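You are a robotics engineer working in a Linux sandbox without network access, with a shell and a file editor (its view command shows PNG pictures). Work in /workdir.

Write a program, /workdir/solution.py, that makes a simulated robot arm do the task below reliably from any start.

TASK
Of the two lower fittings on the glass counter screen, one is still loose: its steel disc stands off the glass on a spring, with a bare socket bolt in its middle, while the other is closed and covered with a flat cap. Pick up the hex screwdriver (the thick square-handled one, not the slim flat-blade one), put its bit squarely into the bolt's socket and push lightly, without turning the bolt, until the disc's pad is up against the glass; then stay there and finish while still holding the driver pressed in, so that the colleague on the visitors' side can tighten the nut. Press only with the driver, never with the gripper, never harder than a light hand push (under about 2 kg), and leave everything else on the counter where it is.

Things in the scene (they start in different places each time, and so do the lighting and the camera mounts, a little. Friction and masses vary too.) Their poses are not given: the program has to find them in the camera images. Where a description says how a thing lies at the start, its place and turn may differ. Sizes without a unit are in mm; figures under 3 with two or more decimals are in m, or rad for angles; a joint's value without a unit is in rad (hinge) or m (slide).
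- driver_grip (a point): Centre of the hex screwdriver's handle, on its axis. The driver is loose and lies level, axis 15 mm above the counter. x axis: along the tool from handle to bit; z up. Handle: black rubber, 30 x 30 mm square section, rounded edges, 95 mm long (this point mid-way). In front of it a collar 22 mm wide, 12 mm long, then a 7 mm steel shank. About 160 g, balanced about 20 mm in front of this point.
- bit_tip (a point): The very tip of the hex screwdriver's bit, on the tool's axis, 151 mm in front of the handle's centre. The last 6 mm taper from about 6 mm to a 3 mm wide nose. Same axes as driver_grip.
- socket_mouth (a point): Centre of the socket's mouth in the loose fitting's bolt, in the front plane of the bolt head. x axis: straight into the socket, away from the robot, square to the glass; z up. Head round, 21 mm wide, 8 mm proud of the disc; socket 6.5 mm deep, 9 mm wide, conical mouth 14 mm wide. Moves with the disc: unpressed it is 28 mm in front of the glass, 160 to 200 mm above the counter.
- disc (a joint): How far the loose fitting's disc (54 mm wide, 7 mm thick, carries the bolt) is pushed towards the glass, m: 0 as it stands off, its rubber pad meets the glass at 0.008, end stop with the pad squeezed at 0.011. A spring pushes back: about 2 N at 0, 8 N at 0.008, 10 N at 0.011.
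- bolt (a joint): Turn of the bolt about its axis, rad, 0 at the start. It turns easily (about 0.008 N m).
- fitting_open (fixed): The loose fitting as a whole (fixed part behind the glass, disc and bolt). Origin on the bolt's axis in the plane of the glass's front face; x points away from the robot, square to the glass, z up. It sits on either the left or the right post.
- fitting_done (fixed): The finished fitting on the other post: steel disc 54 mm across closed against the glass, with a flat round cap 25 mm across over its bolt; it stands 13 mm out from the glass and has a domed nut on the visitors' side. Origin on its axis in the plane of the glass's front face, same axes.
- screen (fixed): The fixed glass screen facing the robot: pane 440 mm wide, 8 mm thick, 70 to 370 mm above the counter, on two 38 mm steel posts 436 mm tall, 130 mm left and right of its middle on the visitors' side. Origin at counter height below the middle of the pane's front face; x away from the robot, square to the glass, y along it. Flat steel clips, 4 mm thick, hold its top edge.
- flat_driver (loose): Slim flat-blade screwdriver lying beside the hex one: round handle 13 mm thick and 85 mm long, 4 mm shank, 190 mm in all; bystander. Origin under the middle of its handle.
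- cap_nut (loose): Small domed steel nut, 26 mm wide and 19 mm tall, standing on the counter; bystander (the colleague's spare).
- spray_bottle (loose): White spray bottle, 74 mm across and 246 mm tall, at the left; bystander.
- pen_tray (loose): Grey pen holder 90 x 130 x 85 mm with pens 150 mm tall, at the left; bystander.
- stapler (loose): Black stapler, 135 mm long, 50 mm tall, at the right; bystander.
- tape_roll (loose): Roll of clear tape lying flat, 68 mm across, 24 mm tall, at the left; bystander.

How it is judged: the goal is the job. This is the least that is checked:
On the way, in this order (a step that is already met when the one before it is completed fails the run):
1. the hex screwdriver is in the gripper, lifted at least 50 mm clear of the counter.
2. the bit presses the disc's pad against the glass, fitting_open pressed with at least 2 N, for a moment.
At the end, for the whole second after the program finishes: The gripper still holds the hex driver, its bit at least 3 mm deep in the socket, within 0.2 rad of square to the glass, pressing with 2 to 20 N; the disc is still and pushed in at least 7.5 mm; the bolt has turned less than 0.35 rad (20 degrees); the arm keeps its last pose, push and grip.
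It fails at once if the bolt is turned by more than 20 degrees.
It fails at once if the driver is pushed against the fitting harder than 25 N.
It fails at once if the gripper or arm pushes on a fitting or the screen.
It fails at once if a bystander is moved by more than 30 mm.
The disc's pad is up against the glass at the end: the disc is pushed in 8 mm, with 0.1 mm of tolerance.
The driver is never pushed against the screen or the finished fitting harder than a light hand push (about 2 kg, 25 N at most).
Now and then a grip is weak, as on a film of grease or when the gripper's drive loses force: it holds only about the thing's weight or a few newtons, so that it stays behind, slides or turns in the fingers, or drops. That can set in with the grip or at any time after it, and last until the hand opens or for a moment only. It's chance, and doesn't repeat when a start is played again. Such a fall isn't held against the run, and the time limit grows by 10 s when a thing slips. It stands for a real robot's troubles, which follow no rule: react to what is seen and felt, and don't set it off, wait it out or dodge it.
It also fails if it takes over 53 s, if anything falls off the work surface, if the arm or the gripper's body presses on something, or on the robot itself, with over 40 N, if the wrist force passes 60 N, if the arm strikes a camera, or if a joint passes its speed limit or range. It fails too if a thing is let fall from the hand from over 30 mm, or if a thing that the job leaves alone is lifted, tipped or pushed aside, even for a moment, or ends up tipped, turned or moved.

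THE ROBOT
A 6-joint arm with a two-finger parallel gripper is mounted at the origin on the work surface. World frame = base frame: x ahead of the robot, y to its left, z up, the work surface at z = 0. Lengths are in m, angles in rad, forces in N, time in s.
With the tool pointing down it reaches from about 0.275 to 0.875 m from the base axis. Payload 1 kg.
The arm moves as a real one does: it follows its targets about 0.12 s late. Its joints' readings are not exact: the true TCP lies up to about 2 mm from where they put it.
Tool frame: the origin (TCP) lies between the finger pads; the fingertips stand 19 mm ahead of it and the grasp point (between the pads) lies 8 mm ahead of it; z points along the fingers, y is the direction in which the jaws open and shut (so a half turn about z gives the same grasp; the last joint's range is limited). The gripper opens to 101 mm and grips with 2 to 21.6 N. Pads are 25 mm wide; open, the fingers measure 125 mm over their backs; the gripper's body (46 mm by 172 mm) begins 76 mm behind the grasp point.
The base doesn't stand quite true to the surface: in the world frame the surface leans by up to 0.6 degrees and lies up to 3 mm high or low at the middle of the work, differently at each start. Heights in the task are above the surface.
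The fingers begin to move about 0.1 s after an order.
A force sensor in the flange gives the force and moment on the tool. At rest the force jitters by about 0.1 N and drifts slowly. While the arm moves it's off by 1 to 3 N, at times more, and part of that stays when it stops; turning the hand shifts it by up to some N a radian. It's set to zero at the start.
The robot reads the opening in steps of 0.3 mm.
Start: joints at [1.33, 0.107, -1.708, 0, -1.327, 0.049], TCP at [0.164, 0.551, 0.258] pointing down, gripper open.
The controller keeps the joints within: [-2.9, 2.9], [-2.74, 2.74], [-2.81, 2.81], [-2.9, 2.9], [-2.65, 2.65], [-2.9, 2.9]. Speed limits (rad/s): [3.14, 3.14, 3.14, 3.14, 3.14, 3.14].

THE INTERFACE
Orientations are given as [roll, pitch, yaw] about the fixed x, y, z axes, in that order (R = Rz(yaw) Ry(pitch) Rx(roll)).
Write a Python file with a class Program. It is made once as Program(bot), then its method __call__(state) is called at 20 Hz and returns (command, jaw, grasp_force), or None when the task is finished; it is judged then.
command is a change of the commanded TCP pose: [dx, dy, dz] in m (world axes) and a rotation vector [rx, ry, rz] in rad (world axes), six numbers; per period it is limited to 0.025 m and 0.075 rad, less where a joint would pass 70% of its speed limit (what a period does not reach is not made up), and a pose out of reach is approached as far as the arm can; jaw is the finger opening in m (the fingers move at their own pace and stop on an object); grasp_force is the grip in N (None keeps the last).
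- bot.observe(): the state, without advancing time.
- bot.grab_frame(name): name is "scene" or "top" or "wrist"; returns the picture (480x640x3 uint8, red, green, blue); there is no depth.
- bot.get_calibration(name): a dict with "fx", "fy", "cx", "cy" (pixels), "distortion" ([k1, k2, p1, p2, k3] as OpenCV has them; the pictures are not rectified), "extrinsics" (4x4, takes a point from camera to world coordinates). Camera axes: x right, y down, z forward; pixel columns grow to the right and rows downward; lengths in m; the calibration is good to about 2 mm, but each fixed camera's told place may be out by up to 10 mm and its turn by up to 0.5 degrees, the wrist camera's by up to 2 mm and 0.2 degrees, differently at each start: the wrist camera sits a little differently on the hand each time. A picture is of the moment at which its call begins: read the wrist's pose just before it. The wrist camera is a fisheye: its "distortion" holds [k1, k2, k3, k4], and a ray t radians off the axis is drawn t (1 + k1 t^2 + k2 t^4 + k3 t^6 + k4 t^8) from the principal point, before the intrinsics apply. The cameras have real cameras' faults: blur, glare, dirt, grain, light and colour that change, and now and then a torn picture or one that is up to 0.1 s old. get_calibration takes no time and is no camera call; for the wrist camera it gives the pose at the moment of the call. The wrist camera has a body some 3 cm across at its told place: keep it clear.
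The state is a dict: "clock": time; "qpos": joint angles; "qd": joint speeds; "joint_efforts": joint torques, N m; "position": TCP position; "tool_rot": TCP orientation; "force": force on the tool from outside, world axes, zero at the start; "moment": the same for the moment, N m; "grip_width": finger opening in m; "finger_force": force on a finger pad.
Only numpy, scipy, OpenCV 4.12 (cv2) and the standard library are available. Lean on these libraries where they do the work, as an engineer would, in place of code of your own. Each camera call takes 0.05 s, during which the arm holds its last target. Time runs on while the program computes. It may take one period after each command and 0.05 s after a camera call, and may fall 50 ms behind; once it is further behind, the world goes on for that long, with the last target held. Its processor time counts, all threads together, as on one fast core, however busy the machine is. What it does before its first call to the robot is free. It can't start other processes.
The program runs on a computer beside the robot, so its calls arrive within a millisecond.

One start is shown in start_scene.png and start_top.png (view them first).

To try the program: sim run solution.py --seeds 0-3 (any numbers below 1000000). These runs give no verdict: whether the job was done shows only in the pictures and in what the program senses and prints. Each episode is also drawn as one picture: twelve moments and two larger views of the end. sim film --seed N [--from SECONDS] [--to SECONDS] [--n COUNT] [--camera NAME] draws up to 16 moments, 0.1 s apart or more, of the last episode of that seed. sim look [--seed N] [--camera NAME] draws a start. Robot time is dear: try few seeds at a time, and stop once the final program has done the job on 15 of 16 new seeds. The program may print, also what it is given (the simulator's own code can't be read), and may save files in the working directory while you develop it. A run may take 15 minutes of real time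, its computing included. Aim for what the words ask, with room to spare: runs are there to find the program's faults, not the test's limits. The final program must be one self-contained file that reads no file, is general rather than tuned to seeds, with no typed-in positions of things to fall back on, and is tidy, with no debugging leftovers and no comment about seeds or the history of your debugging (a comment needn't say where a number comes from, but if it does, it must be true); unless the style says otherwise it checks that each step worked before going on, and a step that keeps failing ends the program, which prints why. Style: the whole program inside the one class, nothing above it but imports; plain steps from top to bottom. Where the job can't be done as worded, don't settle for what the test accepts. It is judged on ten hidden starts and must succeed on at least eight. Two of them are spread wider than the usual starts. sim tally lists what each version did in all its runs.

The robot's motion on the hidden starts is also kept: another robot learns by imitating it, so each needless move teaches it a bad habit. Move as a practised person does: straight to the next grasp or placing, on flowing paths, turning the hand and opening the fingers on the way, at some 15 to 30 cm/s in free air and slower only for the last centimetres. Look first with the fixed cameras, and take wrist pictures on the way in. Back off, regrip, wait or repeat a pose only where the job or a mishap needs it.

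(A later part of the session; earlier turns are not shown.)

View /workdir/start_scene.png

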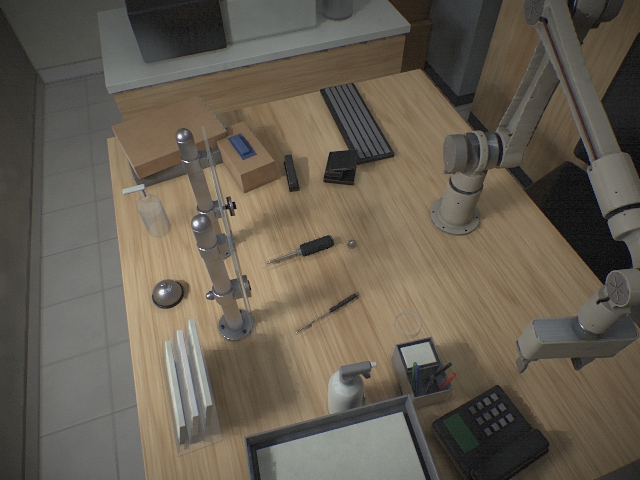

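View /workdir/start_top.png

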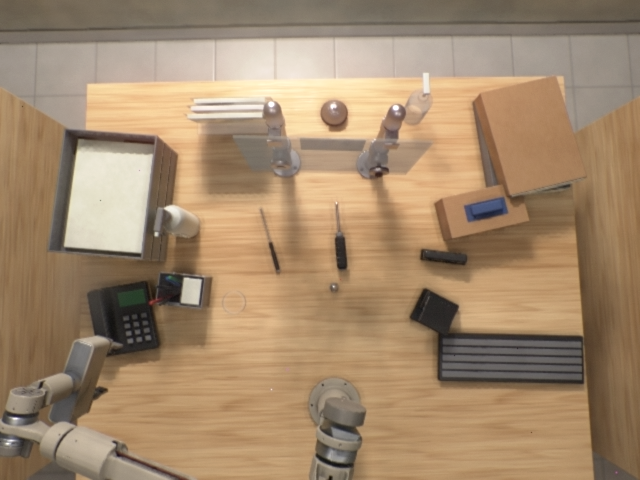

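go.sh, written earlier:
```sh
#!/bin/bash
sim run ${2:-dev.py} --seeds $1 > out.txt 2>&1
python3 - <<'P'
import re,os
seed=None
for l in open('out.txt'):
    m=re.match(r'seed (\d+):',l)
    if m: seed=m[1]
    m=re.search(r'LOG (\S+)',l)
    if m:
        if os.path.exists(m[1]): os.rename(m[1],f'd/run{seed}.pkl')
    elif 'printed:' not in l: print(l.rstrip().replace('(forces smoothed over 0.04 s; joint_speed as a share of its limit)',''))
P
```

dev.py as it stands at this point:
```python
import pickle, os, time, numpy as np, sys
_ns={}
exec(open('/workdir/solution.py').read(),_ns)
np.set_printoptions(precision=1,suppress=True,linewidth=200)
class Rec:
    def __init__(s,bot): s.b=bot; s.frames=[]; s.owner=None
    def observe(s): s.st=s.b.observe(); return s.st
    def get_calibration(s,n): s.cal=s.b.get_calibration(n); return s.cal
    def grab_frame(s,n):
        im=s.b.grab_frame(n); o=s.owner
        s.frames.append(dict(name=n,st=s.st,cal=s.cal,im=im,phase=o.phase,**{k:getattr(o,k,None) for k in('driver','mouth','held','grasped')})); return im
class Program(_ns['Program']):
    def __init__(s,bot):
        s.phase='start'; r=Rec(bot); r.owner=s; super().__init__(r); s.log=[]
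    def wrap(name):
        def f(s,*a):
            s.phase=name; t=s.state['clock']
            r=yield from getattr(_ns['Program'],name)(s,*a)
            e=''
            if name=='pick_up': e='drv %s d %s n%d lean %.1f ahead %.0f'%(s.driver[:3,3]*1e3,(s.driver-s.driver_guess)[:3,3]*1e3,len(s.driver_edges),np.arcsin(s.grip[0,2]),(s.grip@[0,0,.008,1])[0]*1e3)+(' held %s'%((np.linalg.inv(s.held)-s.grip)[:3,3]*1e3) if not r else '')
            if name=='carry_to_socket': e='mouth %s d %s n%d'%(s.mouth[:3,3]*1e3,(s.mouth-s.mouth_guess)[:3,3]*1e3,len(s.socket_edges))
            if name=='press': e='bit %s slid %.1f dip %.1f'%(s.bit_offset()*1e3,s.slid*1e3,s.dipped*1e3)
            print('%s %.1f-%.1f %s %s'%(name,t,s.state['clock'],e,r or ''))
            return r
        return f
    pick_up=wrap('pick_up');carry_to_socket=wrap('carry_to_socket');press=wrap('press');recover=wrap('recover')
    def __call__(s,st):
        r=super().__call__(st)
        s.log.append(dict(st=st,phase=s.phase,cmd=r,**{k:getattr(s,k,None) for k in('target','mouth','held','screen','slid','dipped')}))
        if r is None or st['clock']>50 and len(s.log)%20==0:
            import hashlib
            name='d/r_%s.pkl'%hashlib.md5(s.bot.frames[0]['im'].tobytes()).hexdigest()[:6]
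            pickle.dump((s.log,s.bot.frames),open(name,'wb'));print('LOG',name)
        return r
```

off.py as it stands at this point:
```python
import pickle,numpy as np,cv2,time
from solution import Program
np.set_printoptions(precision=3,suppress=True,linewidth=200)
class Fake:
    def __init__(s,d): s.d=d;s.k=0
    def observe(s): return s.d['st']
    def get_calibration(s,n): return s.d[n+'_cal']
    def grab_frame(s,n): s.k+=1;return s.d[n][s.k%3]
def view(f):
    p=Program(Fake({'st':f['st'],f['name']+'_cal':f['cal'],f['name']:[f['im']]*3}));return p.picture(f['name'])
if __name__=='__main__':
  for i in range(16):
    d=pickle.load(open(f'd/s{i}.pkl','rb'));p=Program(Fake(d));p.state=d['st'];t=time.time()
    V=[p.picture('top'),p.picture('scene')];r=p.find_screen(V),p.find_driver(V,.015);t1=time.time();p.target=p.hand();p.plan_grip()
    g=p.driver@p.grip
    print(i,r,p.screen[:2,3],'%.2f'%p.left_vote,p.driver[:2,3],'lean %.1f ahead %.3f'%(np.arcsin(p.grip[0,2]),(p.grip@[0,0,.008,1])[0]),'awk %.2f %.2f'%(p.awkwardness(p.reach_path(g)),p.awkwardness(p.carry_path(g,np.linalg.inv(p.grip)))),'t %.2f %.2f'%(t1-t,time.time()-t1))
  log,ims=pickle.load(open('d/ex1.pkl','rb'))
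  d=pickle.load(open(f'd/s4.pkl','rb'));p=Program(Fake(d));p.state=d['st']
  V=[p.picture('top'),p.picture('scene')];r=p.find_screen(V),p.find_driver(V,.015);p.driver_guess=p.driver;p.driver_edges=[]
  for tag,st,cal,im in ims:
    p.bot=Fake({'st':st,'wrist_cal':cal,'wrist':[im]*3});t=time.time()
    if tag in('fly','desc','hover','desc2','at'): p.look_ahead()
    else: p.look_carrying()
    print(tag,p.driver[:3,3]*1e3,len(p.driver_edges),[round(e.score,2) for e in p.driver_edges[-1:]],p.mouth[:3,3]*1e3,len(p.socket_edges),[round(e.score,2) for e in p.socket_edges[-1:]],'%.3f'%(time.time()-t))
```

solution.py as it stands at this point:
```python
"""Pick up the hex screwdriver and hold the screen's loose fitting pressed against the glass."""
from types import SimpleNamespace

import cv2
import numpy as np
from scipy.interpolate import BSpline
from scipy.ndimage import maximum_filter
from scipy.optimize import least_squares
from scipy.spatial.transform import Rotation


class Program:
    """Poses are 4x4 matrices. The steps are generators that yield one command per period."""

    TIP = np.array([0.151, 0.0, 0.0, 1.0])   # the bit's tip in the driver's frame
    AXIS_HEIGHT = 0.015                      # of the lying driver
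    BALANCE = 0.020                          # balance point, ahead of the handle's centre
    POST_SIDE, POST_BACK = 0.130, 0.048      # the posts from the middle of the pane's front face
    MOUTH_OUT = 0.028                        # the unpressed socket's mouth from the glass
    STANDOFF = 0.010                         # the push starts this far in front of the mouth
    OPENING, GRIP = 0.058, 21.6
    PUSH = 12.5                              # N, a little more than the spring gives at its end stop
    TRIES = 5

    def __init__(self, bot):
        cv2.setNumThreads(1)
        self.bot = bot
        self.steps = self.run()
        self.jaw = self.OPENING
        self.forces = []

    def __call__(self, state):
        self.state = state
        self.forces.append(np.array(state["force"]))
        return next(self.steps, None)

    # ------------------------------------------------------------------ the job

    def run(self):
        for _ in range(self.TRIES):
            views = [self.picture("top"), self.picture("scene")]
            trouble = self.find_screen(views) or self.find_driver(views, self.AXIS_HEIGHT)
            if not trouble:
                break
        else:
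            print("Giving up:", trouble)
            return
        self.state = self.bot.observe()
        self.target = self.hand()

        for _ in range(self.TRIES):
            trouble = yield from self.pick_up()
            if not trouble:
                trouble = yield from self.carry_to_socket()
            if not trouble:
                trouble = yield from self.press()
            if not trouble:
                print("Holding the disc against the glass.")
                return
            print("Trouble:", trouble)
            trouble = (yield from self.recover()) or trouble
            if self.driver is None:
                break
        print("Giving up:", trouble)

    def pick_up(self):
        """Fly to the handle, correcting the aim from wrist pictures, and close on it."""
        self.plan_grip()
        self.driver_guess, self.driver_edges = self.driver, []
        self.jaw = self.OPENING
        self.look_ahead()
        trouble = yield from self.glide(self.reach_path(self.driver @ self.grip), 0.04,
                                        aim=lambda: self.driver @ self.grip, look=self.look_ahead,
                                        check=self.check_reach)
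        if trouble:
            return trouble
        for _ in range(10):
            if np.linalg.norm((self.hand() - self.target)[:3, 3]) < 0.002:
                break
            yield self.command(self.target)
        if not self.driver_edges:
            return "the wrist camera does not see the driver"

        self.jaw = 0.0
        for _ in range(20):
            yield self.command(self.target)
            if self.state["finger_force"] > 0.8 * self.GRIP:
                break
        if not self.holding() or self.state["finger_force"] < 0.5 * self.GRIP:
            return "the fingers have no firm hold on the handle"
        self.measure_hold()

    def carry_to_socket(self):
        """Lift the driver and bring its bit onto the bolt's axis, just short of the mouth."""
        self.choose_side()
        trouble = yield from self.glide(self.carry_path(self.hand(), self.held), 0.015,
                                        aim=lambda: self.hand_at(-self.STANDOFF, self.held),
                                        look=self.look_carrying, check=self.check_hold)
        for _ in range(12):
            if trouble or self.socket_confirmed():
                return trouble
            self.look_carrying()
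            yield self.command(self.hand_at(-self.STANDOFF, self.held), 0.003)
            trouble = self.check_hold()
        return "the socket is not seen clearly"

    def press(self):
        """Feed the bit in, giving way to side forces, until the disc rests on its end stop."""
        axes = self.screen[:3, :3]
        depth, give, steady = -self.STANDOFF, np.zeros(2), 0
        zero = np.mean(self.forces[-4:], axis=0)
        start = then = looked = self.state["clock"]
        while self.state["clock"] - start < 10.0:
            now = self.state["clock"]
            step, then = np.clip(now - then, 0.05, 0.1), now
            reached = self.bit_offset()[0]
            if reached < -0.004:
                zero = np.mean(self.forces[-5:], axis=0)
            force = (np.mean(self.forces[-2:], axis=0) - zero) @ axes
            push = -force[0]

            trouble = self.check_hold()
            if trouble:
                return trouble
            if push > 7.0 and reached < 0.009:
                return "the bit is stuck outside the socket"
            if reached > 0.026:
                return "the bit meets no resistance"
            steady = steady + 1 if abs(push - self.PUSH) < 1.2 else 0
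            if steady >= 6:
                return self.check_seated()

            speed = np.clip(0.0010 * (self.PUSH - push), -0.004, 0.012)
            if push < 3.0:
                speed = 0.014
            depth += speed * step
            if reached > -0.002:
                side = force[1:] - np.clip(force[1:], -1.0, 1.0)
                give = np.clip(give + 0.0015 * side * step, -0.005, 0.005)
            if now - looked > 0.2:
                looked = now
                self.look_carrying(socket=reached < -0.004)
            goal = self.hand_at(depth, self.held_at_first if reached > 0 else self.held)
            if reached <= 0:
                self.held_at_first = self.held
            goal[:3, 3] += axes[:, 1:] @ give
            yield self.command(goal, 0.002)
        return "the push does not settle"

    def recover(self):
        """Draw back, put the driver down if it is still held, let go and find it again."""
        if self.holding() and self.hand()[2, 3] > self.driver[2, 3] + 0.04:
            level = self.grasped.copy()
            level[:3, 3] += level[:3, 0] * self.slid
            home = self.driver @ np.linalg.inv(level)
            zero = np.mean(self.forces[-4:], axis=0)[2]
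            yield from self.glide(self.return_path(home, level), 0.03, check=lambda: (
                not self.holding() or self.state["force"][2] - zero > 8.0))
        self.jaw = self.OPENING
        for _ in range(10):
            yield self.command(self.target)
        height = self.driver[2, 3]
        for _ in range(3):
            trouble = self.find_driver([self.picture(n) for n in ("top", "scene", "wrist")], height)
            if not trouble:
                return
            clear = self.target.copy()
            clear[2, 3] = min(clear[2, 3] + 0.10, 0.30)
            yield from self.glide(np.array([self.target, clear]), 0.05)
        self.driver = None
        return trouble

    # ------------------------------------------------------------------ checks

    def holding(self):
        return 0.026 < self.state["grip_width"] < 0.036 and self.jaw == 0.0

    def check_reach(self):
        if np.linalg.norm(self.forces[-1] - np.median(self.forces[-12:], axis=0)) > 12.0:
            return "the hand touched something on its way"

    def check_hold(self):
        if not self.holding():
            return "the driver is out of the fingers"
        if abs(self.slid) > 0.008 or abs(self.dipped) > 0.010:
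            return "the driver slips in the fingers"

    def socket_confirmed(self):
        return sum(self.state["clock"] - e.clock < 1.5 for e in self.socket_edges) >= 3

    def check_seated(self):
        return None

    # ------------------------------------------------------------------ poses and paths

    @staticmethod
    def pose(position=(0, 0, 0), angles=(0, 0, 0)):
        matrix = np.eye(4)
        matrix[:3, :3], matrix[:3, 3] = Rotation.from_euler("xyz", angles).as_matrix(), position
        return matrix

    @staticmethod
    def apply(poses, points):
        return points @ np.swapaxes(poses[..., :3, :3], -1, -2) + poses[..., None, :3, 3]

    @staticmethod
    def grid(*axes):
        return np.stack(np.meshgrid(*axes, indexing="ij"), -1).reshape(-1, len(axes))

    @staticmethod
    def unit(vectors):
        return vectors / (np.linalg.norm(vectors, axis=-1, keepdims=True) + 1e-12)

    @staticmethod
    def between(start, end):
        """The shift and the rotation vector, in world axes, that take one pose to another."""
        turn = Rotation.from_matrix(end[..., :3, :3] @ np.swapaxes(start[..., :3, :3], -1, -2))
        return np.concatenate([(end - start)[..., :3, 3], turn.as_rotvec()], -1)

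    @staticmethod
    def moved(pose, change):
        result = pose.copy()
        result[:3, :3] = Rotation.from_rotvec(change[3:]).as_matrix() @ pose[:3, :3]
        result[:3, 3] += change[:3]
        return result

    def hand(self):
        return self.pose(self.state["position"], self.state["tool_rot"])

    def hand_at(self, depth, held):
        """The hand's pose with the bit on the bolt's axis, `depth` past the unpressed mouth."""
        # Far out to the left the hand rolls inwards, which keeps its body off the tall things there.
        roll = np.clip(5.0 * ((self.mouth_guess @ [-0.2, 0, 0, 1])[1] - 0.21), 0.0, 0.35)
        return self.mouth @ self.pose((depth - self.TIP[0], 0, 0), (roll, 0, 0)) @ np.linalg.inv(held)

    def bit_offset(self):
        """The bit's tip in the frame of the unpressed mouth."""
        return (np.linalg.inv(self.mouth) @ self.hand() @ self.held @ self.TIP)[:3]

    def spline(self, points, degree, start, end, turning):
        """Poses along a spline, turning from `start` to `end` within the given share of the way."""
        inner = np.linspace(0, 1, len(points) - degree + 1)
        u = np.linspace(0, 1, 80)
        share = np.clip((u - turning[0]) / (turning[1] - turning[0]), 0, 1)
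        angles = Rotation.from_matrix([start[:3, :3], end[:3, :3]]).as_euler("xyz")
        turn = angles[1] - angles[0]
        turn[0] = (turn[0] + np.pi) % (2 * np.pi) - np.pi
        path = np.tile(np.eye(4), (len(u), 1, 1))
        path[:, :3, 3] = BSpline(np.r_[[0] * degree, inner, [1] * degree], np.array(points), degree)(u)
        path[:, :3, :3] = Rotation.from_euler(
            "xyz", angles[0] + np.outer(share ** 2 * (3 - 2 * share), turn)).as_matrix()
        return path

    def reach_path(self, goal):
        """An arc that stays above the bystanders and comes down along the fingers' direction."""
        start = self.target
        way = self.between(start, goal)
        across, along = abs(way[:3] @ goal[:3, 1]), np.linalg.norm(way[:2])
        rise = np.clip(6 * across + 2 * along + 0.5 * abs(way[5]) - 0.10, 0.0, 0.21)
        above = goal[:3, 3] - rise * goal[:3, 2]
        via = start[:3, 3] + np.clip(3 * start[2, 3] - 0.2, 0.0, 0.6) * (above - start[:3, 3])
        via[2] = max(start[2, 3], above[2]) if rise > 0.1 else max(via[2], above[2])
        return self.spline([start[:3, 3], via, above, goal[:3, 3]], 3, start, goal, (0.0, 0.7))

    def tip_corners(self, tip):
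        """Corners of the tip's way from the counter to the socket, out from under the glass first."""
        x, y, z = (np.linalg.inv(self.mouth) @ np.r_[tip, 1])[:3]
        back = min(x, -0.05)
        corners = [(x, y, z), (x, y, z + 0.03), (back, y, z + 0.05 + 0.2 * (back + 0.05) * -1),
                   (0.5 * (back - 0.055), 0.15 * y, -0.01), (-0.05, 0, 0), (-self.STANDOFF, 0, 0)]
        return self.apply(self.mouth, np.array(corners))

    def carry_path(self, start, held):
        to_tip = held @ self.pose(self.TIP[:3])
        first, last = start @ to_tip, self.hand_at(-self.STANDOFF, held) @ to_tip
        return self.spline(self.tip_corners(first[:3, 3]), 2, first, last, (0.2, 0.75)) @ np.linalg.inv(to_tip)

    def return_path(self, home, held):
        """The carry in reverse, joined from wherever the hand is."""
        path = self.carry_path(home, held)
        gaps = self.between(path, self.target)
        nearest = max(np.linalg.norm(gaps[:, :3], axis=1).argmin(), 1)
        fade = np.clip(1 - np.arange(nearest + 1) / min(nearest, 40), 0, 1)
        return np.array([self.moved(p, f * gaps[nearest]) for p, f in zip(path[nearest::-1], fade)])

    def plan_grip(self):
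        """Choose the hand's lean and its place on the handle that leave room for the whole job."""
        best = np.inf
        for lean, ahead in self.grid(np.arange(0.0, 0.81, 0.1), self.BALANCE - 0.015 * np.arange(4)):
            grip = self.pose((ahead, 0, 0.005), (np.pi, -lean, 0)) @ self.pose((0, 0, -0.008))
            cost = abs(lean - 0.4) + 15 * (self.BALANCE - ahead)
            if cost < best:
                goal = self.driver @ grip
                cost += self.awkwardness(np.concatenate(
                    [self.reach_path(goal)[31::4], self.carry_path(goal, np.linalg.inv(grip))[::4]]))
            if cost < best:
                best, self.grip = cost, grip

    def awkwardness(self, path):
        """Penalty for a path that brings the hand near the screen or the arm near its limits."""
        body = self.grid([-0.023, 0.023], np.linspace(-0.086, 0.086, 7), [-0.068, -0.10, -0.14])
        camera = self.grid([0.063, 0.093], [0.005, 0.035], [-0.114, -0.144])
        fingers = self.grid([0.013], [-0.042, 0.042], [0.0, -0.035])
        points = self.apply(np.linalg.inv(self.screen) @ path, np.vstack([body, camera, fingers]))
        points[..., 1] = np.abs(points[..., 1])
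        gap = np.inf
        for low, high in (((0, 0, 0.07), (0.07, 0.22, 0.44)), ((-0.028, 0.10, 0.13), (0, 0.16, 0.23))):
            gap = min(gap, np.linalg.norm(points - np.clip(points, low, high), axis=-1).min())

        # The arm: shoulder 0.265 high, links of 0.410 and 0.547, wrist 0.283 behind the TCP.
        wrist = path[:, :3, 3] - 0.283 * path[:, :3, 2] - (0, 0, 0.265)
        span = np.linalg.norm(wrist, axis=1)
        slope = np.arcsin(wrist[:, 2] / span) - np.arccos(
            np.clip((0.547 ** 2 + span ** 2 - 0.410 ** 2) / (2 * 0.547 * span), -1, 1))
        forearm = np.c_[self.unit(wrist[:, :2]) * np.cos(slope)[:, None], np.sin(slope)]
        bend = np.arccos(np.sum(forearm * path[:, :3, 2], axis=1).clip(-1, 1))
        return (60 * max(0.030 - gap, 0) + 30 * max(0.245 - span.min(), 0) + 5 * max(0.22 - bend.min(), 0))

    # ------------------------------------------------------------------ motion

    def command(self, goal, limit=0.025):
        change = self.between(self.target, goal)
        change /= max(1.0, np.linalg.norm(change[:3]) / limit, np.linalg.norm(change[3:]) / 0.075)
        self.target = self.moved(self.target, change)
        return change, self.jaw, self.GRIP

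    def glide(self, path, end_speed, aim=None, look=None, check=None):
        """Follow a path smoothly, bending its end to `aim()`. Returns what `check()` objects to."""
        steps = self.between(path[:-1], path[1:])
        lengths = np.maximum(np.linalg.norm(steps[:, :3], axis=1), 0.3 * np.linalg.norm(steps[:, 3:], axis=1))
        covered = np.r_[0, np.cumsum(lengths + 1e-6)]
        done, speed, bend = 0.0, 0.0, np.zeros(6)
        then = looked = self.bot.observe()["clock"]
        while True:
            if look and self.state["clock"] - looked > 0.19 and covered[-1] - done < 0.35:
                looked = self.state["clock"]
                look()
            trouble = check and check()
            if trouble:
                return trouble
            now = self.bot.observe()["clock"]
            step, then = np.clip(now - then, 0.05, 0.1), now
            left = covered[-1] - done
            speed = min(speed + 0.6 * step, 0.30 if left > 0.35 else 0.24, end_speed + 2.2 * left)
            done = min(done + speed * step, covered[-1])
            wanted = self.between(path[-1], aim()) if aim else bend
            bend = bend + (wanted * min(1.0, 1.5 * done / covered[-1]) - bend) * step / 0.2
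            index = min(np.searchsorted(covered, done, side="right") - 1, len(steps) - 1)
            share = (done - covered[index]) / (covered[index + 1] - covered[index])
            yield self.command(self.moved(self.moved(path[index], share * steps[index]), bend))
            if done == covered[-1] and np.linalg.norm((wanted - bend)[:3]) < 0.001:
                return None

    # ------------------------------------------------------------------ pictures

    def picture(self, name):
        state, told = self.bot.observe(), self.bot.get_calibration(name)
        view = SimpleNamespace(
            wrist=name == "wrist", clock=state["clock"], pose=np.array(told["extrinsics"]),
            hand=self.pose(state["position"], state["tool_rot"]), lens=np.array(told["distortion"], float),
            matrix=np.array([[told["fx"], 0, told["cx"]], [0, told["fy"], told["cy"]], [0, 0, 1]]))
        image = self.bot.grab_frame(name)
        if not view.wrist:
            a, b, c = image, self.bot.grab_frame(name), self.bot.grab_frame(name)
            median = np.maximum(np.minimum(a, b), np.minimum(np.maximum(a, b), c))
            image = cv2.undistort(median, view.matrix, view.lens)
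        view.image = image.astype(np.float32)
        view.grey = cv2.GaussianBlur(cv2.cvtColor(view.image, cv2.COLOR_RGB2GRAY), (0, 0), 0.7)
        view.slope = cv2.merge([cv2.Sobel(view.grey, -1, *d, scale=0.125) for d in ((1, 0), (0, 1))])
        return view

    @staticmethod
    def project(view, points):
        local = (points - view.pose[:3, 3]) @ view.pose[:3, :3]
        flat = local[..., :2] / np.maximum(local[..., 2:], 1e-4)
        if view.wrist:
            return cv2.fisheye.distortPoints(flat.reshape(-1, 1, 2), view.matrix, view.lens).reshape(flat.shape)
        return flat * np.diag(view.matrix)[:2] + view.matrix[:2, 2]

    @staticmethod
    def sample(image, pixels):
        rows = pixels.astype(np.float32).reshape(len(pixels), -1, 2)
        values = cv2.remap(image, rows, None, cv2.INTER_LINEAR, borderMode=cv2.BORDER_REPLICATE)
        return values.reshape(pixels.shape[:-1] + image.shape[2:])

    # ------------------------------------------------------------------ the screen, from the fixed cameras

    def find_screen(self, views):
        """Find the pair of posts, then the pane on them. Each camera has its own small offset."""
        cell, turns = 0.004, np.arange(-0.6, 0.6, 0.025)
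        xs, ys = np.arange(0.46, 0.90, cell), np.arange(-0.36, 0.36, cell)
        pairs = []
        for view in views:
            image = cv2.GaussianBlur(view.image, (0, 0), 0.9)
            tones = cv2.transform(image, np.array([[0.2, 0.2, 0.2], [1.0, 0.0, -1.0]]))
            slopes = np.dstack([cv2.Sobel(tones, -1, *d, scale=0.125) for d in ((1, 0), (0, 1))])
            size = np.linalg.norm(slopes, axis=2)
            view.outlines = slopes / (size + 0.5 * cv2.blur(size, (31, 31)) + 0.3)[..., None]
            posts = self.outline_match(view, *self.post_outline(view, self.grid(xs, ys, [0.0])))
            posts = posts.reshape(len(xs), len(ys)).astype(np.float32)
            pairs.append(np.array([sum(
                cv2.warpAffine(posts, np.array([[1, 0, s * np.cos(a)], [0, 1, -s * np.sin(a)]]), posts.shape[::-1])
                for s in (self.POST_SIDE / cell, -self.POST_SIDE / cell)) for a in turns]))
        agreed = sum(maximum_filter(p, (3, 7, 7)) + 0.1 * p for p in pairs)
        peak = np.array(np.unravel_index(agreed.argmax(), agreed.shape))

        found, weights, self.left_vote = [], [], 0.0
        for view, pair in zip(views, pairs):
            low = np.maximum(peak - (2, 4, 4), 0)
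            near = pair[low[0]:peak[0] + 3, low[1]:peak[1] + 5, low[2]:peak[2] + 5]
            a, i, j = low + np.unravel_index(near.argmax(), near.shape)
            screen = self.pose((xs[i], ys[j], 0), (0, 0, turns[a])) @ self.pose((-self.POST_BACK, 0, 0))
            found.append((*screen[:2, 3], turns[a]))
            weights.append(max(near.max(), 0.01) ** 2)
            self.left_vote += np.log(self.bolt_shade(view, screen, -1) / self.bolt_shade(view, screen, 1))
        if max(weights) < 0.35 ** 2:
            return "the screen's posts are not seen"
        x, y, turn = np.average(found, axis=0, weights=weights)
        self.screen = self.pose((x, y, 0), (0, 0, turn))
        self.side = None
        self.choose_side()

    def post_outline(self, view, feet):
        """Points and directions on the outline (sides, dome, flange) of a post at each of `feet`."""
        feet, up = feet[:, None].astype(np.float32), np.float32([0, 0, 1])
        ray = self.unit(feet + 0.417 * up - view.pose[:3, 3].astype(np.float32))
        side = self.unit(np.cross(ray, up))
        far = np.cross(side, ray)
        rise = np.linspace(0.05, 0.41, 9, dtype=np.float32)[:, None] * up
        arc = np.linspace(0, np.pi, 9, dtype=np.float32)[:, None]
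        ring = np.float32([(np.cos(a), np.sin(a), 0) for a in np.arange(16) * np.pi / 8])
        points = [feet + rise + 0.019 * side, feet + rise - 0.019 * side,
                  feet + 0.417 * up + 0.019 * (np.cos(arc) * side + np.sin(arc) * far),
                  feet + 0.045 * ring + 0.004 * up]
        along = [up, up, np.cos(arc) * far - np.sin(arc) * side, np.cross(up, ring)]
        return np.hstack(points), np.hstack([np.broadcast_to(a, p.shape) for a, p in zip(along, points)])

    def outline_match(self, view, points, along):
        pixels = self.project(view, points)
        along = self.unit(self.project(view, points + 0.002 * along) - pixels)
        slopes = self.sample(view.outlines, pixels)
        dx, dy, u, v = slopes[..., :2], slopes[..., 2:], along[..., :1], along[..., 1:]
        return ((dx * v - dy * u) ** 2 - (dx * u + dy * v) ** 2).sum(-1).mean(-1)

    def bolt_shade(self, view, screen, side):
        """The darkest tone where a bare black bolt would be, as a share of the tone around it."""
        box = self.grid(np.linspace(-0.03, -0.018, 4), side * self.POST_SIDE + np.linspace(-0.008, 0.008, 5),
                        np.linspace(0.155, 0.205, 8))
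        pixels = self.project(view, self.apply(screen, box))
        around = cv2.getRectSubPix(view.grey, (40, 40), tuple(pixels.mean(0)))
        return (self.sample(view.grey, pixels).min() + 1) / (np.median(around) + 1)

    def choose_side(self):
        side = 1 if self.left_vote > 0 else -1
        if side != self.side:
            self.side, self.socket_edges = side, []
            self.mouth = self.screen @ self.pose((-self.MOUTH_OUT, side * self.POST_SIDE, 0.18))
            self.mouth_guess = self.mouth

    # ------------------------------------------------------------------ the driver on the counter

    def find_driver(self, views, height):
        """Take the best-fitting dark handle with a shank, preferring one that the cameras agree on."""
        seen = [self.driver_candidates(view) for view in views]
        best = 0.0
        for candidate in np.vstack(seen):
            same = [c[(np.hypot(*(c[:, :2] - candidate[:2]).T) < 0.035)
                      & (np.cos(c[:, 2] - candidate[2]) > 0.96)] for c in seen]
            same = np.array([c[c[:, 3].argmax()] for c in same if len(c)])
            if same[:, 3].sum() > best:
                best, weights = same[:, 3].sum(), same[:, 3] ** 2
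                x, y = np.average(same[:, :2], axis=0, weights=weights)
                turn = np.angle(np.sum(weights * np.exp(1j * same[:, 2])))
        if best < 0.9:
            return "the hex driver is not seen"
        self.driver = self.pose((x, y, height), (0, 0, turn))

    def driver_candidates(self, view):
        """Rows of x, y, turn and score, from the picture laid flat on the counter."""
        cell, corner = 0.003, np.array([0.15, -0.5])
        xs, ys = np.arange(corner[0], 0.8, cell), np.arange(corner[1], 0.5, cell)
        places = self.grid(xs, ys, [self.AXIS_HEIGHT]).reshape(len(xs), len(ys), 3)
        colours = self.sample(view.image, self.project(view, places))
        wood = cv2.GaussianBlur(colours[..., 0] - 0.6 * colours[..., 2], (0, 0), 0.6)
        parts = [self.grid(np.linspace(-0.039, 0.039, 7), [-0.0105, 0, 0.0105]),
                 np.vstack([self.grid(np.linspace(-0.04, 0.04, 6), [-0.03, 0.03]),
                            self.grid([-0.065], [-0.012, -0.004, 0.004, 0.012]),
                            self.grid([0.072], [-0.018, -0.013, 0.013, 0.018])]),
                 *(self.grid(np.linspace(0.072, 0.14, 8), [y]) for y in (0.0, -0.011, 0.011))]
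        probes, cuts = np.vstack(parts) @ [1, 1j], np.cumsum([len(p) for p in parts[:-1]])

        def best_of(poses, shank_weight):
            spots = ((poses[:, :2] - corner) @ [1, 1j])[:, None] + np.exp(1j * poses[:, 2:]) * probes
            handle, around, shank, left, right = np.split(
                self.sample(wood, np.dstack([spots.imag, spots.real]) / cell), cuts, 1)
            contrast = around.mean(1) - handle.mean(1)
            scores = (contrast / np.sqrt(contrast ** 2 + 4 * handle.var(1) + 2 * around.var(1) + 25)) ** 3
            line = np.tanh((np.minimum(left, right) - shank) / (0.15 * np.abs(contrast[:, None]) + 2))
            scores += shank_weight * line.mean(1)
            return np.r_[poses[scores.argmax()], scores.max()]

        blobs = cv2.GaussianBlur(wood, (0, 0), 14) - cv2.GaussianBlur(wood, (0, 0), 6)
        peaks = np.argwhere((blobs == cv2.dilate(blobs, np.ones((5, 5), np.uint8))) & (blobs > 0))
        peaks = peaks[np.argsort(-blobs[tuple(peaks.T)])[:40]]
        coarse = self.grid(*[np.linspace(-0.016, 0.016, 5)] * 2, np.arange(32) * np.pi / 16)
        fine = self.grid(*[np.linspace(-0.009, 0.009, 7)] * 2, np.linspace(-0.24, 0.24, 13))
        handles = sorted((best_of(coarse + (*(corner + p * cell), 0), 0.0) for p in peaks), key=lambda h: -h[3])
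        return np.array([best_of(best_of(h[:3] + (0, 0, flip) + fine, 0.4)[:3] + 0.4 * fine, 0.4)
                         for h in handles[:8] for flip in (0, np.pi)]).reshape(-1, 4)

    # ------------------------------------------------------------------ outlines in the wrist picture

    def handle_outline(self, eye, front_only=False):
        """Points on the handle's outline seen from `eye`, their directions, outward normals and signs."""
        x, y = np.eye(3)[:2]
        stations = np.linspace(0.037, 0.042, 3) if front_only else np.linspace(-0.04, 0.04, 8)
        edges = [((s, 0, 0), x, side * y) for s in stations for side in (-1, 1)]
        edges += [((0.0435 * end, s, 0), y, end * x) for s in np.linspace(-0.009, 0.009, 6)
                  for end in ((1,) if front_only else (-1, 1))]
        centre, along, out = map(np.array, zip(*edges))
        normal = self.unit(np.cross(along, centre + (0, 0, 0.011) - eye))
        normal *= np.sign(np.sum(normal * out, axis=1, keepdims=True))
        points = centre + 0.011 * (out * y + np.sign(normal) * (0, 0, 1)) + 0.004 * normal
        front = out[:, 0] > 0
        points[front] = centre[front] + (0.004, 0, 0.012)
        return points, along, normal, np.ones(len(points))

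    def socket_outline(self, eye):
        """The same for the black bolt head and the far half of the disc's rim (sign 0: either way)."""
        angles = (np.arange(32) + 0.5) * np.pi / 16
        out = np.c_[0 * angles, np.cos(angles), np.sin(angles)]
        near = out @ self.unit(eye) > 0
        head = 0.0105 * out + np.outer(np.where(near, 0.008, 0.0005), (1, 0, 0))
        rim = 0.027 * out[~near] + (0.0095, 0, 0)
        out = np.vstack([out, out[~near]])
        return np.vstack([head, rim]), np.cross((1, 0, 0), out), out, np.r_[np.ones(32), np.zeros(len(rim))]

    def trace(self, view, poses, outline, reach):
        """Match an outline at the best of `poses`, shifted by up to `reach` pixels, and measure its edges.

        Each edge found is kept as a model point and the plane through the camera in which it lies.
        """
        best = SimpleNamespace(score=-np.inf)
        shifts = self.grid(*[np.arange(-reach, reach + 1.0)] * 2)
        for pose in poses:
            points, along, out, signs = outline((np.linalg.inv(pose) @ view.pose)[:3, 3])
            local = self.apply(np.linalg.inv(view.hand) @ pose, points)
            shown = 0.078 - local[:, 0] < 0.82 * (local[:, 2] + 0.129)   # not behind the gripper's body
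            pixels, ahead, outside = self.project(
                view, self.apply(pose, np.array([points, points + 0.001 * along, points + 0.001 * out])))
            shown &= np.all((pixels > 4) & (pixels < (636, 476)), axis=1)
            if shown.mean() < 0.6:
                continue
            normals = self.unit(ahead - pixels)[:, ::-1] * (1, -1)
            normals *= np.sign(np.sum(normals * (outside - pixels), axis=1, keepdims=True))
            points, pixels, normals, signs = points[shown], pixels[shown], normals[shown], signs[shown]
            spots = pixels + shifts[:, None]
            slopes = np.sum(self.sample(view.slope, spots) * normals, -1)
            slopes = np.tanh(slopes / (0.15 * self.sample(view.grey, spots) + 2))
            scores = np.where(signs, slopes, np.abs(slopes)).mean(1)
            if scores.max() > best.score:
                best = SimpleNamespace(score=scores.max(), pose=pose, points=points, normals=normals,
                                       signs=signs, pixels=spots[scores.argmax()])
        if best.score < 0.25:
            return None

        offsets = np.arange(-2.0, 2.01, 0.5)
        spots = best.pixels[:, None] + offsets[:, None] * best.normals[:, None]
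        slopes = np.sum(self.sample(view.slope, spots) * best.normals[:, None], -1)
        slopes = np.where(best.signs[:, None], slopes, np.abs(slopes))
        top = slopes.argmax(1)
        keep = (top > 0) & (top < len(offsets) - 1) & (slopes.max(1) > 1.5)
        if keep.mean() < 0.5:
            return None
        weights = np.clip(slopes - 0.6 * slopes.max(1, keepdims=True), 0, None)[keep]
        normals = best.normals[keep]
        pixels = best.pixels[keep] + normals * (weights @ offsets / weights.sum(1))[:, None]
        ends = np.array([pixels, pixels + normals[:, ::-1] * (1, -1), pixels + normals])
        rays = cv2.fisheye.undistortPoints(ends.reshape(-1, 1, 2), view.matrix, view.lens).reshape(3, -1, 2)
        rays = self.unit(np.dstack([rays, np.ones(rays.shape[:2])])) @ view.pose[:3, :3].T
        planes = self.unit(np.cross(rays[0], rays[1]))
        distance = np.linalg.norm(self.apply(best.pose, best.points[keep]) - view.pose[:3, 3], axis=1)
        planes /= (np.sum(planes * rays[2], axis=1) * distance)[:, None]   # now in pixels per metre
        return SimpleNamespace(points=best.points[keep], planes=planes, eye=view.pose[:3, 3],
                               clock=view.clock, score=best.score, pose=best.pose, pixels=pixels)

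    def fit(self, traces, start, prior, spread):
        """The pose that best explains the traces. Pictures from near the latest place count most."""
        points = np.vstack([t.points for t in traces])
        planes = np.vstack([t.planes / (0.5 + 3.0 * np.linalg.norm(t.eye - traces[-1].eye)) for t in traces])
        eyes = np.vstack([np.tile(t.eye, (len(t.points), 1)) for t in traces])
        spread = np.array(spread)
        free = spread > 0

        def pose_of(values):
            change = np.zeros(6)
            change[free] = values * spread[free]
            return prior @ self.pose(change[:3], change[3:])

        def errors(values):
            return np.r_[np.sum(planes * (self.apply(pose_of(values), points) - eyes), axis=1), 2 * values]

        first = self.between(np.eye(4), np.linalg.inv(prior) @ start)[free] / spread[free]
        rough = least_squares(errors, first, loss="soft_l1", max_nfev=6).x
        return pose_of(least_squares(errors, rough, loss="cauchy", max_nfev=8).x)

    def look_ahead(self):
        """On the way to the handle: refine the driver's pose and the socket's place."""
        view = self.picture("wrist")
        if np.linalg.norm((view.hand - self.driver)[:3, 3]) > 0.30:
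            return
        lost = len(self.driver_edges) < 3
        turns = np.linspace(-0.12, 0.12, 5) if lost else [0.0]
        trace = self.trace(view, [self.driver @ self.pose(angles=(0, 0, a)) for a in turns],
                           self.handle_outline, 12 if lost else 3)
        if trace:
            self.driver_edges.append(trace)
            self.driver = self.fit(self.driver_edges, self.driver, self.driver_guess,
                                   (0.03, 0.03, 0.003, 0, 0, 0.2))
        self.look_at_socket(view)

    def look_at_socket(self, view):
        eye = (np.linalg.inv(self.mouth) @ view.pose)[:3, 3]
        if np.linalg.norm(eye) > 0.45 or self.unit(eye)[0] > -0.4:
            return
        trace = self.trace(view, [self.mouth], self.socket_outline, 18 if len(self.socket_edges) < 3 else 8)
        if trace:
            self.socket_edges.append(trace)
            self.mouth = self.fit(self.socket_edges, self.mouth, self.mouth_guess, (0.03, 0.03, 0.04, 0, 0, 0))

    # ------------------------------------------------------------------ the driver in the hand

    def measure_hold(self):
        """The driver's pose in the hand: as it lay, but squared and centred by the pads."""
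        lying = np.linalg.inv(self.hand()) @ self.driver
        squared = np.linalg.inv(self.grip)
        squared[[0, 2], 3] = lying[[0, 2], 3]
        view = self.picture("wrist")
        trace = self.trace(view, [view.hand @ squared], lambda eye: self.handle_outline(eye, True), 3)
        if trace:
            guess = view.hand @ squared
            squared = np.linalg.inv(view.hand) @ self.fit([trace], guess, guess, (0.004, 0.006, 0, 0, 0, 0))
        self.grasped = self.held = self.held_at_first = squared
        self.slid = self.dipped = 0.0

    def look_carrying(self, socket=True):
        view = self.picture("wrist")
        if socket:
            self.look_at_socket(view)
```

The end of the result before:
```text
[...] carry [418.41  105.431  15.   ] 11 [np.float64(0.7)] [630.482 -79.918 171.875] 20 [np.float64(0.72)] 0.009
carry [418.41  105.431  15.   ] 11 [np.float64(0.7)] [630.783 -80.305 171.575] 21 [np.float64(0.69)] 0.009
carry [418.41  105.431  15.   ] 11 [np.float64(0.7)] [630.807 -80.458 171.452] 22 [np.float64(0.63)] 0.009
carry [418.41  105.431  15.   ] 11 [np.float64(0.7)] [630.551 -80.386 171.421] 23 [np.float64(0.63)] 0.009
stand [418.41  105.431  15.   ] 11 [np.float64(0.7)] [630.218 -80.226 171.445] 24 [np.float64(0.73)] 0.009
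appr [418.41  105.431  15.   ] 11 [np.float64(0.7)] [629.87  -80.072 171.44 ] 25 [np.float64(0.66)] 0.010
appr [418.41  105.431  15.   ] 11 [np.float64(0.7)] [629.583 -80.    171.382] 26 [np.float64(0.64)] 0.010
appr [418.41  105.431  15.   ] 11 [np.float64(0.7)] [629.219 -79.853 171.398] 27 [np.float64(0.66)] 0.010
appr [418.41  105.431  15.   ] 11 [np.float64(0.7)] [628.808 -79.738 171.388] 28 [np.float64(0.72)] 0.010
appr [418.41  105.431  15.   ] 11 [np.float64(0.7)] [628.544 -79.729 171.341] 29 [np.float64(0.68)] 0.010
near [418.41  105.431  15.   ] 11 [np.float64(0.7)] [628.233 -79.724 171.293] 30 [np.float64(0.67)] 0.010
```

```bash
cd /workdir; python3 - <<'E'
s=open('solution.py').read()
a=s.index("        spread = np.array(spread)\n");b=s.index("    def look_ahead")
s=s[:a]+'''        pose = start
        for tolerance in (8.0, 4.0, 2.0, 1.5, 1.0, 1.0, 1.0, 1.0):
            errors = np.sum(planes * (self.apply(pose, points) - eyes), axis=1)
            weights = 1 / np.hypot(1, errors / tolerance)
            local = planes @ pose[:3, :3]
            rows = np.c_[local, np.cross(points, local)] * spread * weights[:, None]
            strayed = self.between(np.eye(4), np.linalg.inv(prior) @ pose) / np.maximum(spread, 1e-3)
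            change = spread * np.linalg.lstsq(np.vstack([rows, 2 * np.eye(6)]),
                                              -np.r_[errors * weights, 2 * strayed], rcond=None)[0]
            pose = pose @ self.pose(change[:3], change[3:])
        return pose

'''+s[b:]
s=s.replace("from scipy.optimize import least_squares\n","")
open('solution.py','w').write(s)
E
OMP_NUM_THREADS=1 python3 off.py | tail -31; ./go.sh 4
```

```text
fly [432.856 100.203  13.86 ] 1 [np.float64(0.77)] [618.487 -83.51  180.   ] 0 [] 0.015
fly [431.135 100.389  14.214] 2 [np.float64(0.78)] [638.241 -88.402 166.581] 1 [np.float64(0.66)] 0.013
desc [429.884 100.251  14.251] 3 [np.float64(0.87)] [631.214 -81.731 171.26 ] 2 [np.float64(0.84)] 0.012
desc [429.753 100.328  14.608] 4 [np.float64(0.84)] [631.137 -81.443 171.26 ] 3 [np.float64(0.7)] 0.008
desc [429.333 100.513  14.387] 5 [np.float64(0.87)] [633.06  -82.575 169.652] 4 [np.float64(0.83)] 0.007
desc [429.132 100.772  14.173] 6 [np.float64(0.84)] [634.273 -83.167 168.822] 5 [np.float64(0.67)] 0.006
desc [428.953 101.062  13.815] 7 [np.float64(0.83)] [633.2   -81.995 169.799] 6 [np.float64(0.62)] 0.007
hover [428.915 101.336  13.816] 8 [np.float64(0.87)] [633.577 -82.185 169.599] 7 [np.float64(0.6)] 0.006
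desc2 [428.892 101.523  13.764] 9 [np.float64(0.82)] [633.743 -82.234 169.543] 8 [np.float64(0.63)] 0.007
desc2 [428.729 101.663  13.045] 10 [np.float64(0.86)] [634.269 -82.54  169.212] 9 [np.float64(0.61)] 0.006
desc2 [428.565 101.796  12.534] 11 [np.float64(0.85)] [635.183 -83.167 168.647] 10 [np.float64(0.61)] 0.007
desc2 [428.379 101.926  12.179] 12 [np.float64(0.81)] [634.837 -82.757 168.945] 11 [np.float64(0.58)] 0.006
desc2 [428.234 102.046  12.148] 13 [np.float64(0.76)] [634.516 -82.396 169.195] 12 [np.float64(0.57)] 0.007
at [428.234 102.046  12.148] 13 [np.float64(0.76)] [634.384 -82.315 169.31 ] 13 [np.float64(0.57)] 0.005
closed [428.234 102.046  12.148] 13 [np.float64(0.76)] [634.229 -82.191 169.429] 14 [np.float64(0.59)] 0.004
lift [428.234 102.046  12.148] 13 [np.float64(0.76)] [633.879 -81.889 169.682] 15 [np.float64(0.55)] 0.005
lift [428.234 102.046  12.148] 13 [np.float64(0.76)] [634.034 -82.113 169.657] 16 [np.float64(0.63)] 0.004
carry [428.234 102.046  12.148] 13 [np.float64(0.76)] [633.982 -82.165 169.689] 17 [np.float64(0.75)] 0.005
carry [428.234 102.046  12.148] 13 [np.float64(0.76)] [634.055 -82.338 169.65 ] 18 [np.float64(0.65)] 0.005
carry [428.234 102.046  12.148] 13 [np.float64(0.76)] [634.225 -82.582 169.558] 19 [np.float64(0.69)] 0.005
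carry [428.234 102.046  12.148] 13 [np.float64(0.76)] [634.191 -82.663 169.422] 20 [np.float64(0.74)] 0.006
carry [428.234 102.046  12.148] 13 [np.float64(0.76)] [633.928 -82.507 169.386] 21 [np.float64(0.7)] 0.005
carry [428.234 102.046  12.148] 13 [np.float64(0.76)] [633.475 -82.163 169.481] 22 [np.float64(0.62)] 0.005
carry [428.234 102.046  12.148] 13 [np.float64(0.76)] [632.912 -81.758 169.569] 23 [np.float64(0.63)] 0.005
stand [428.234 102.046  12.148] 13 [np.float64(0.76)] [632.431 -81.424 169.638] 24 [np.float64(0.73)] 0.005
appr [428.234 102.046  12.148] 13 [np.float64(0.76)] [631.942 -81.11  169.659] 25 [np.float64(0.65)] 0.005
appr [428.234 102.046  12.148] 13 [np.float64(0.76)] [631.483 -80.836 169.649] 26 [np.float64(0.64)] 0.007
appr [428.234 102.046  12.148] 13 [np.float64(0.76)] [631.081 -80.6   169.65 ] 27 [np.float64(0.67)] 0.007
appr [428.234 102.046  12.148] 13 [np.float64(0.76)] [630.59  -80.318 169.654] 28 [np.float64(0.73)] 0.007
appr [428.234 102.046  12.148] 13 [np.float64(0.76)] [630.336 -80.217 169.613] 29 [np.float64(0.67)] 0.007
near [428.234 102.046  12.148] 13 [np.float64(0.76)] [630.095 -80.147 169.546] 30 [np.float64(0.66)] 0.006
seed 4: stopped at 39.06 s: the program stopped with an error, or used up its computing time (39.06 s, 0.86 s of it while the program computed)
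  peaks : {'wrist_N': 12.21, 'joint_speed': 0.36}
    Traceback (most recent call last):
      File "/workdir/dev.py", line 33, in __call__
        pickle.dump((s.log,s.bot.frames),open(name,'wb'));print('LOG',name)
        ~~~~~~~~~~~^^^^^^^^^^^^^^^^^^^^^^^^^^^^^^^^^^^^^^
    OSError: [Errno 27] File too large
    pick_up 0.9-5.1 drv [430.4 101.7  16.4] d [12.  -3.7  1.4] n8 lean 0.4 ahead 20 held [5.8 0.3 7.3]
    carry_to_socket 5.1-7.2 mouth [629.9 -81.4 166.9] d [ 11.4   2.1 -13.1] n17
    press 7.2-9.3 bit [5.3 6.9 2.4] slid 0.0 dip 0.0 the bit is stuck outside the socket
    Trouble: the bit is stuck outside the socket
    recover 9.3-11.7
    pick_up 11.7-16.5 drv [ 417.6 -312.8   21.1] d [1.1 0.9 4.8] n9 lean 0.4 ahead 20 held [-5.6  0.   8. ]
    carry_to_socket 16.5-19.9 mouth [628.3 -80.6 167.3] d [  9.8   2.9 -12.7] n28
    press 19.9-22.5 bit [26.5  5.9  9.7] slid 0.0 dip 0.0 the bit meets no resistance
    Trouble: the bit meets no resistance
    recover 22.5-26.2
    pick_up 26.2-31.0 drv [433.2 106.1  16.5] d [11.7 -2.9 -4.7] n8 lean 0.4 ahead 20 held [1.6 0.6 7.4]
    carry_to_socket 31.0-33.2 mouth [628.6 -80.8 167. ] d [ 10.1   2.7 -13. ] n48
    press 33.2-39.1 bit [16.3  8.3  3.8] slid 0.0 dip 0.0
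    Holding the disc against the glass.
seed 4 drawn, picture: /workdir/pics/film_19_4.png
1 run
```

```bash
cd /workdir; ulimit -f; ls -la d | tail -5; rm -f d/r_*; python3 - <<'E'
s=open('solution.py').read()
s=s.replace("""        self.state = self.bot.observe()
        self.target = self.hand()
""","")
s=s.replace("""        self.forces = []
""","""        self.forces = []
        self.target = self.pose((0.164, 0.551, 0.258), (np.pi, 0, 1.281))   # commanded at the start
""")
open('solution.py','w').write(s)
s=open('dev.py').read()
s=s.replace("im=im,","im=im,").replace("pickle.dump((s.log,s.bot.frames),open(name,'wb'));","F=s.bot.frames\n            os.makedirs(name,exist_ok=True);pickle.dump(s.log,open(name+'/log','wb'))\n            for k in range(0,len(F),10): pickle.dump(F[k:k+10],open(name+'/f%03d'%k,'wb'))\n            ").replace("r_%s.pkl","r_%s").replace(" or st['clock']>50 and len(s.log)%20==0","")
s=s.replace("    def wrap(","    TRIES=1\n    def recover(s):\n        return\n        yield\n    def wrap(").replace(";recover=wrap('recover')","")
open('dev.py','w').write(s)
s=open('go.sh').read()
s=s.replace("os.rename(m[1],f'd/run{seed}.pkl')","os.system(f'rm -rf d/run{seed}; mv {m[1]} d/run{seed}')")
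open('go.sh','w').write(s)
s=open('off.py').read()
s=s.replace("if __name__","""def loadrun(n):
    import glob
    return pickle.load(open(f'd/run{n}/log','rb')),[f for g in sorted(glob.glob(f'd/run{n}/f*')) for f in pickle.load(open(g,'rb'))]
if __name__""").replace(";p.target=p.hand()","")
open('off.py','w').write(s)
E
df -h . | tail -1; ./go.sh 2-5
```

```text
unlimited
-rw-r--r-- 1 agent agent  8296519 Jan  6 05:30 s5.pkl
-rw-r--r-- 1 agent agent  8296519 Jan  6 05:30 s6.pkl
-rw-r--r-- 1 agent agent  8296519 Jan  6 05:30 s7.pkl
-rw-r--r-- 1 agent agent  8296519 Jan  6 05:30 s8.pkl
-rw-r--r-- 1 agent agent  8296519 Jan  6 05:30 s9.pkl
/dev/vda        252G  2.1G   80G   3% /
seed 2: ran (12.93 s, 0.63 s of it while the program computed)
  peaks : {'wrist_N': 11.65, 'joint_speed': 0.28}
    pick_up 0.0-4.7 drv [478.3  97.7  16.2] d [ -1.7 -14.5   1.2] n8 lean 0.4 ahead 20 held [ 1.8  0.8 -0.1]
    carry_to_socket 4.7-6.5 mouth [676.   94.4 173.1] d [-3.3 -9.1 -6.9] n8
    press 6.5-11.6 bit [23.3 -0.5 -3.7] slid 0.0 dip 0.0
    Holding the disc against the glass.
seed 3: ran (11.42 s, 0.62 s of it while the program computed)
  peaks : {'wrist_N': 11.78, 'joint_speed': 0.53}
    pick_up 0.0-4.2 drv [455.2 214.7  14.2] d [-0.1 -0.9 -0.8] n7 lean 0.4 ahead 20 held [1.4 0.6 0.2]
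    carry_to_socket 4.2-6.4 mouth [600.4 172.5 180.8] d [-0.4  3.8  0.8] n17
    press 6.4-10.1 bit [ 15.1   7.6 -11.3] slid 0.0 dip 0.0
    Holding the disc against the glass.
seed 4: ran (13.06 s, 0.56 s of it while the program computed)
  peaks : {'wrist_N': 11.91, 'joint_speed': 0.3}
    pick_up 0.0-4.6 drv [431.  101.8  16.2] d [12.6 -3.6  1.2] n8 lean 0.4 ahead 20 held [ 1.   0.8 -0.1]
    carry_to_socket 4.6-6.7 mouth [629.2 -80.6 166.3] d [ 10.7   2.9 -13.7] n17
    press 6.7-11.8 bit [16.3 -0.3 -4.5] slid 0.0 dip 0.0
    Holding the disc against the glass.
seed 5: ran (8.98 s, 0.53 s of it while the program computed)
  peaks : {'wrist_N': 9.07, 'joint_speed': 0.51}
    pick_up 0.0-4.1 drv [409.7 182.   15.2] d [-0.5 -3.5  0.2] n8 lean 0.4 ahead 20 held [ 1.7 -0.5 -0.1]
    carry_to_socket 4.1-6.3 mouth [530.5 103.7 179.1] d [ 7.3  0.1 -0.9] n18
    press 6.3-7.7 bit [ 5.9  4.  -7.8] slid 0.0 dip 0.0 the bit is stuck outside the socket
    Trouble: the bit is stuck outside the socket
    Giving up: the bit is stuck outside the socket
seed 2 drawn, picture: /workdir/pics/film_23_2.png
seed 3 drawn, picture: /workdir/pics/film_23_3.png
seed 4 drawn, picture: /workdir/pics/film_23_4.png
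seed 5 drawn, picture: /workdir/pics/film_23_5.png
4 run
```

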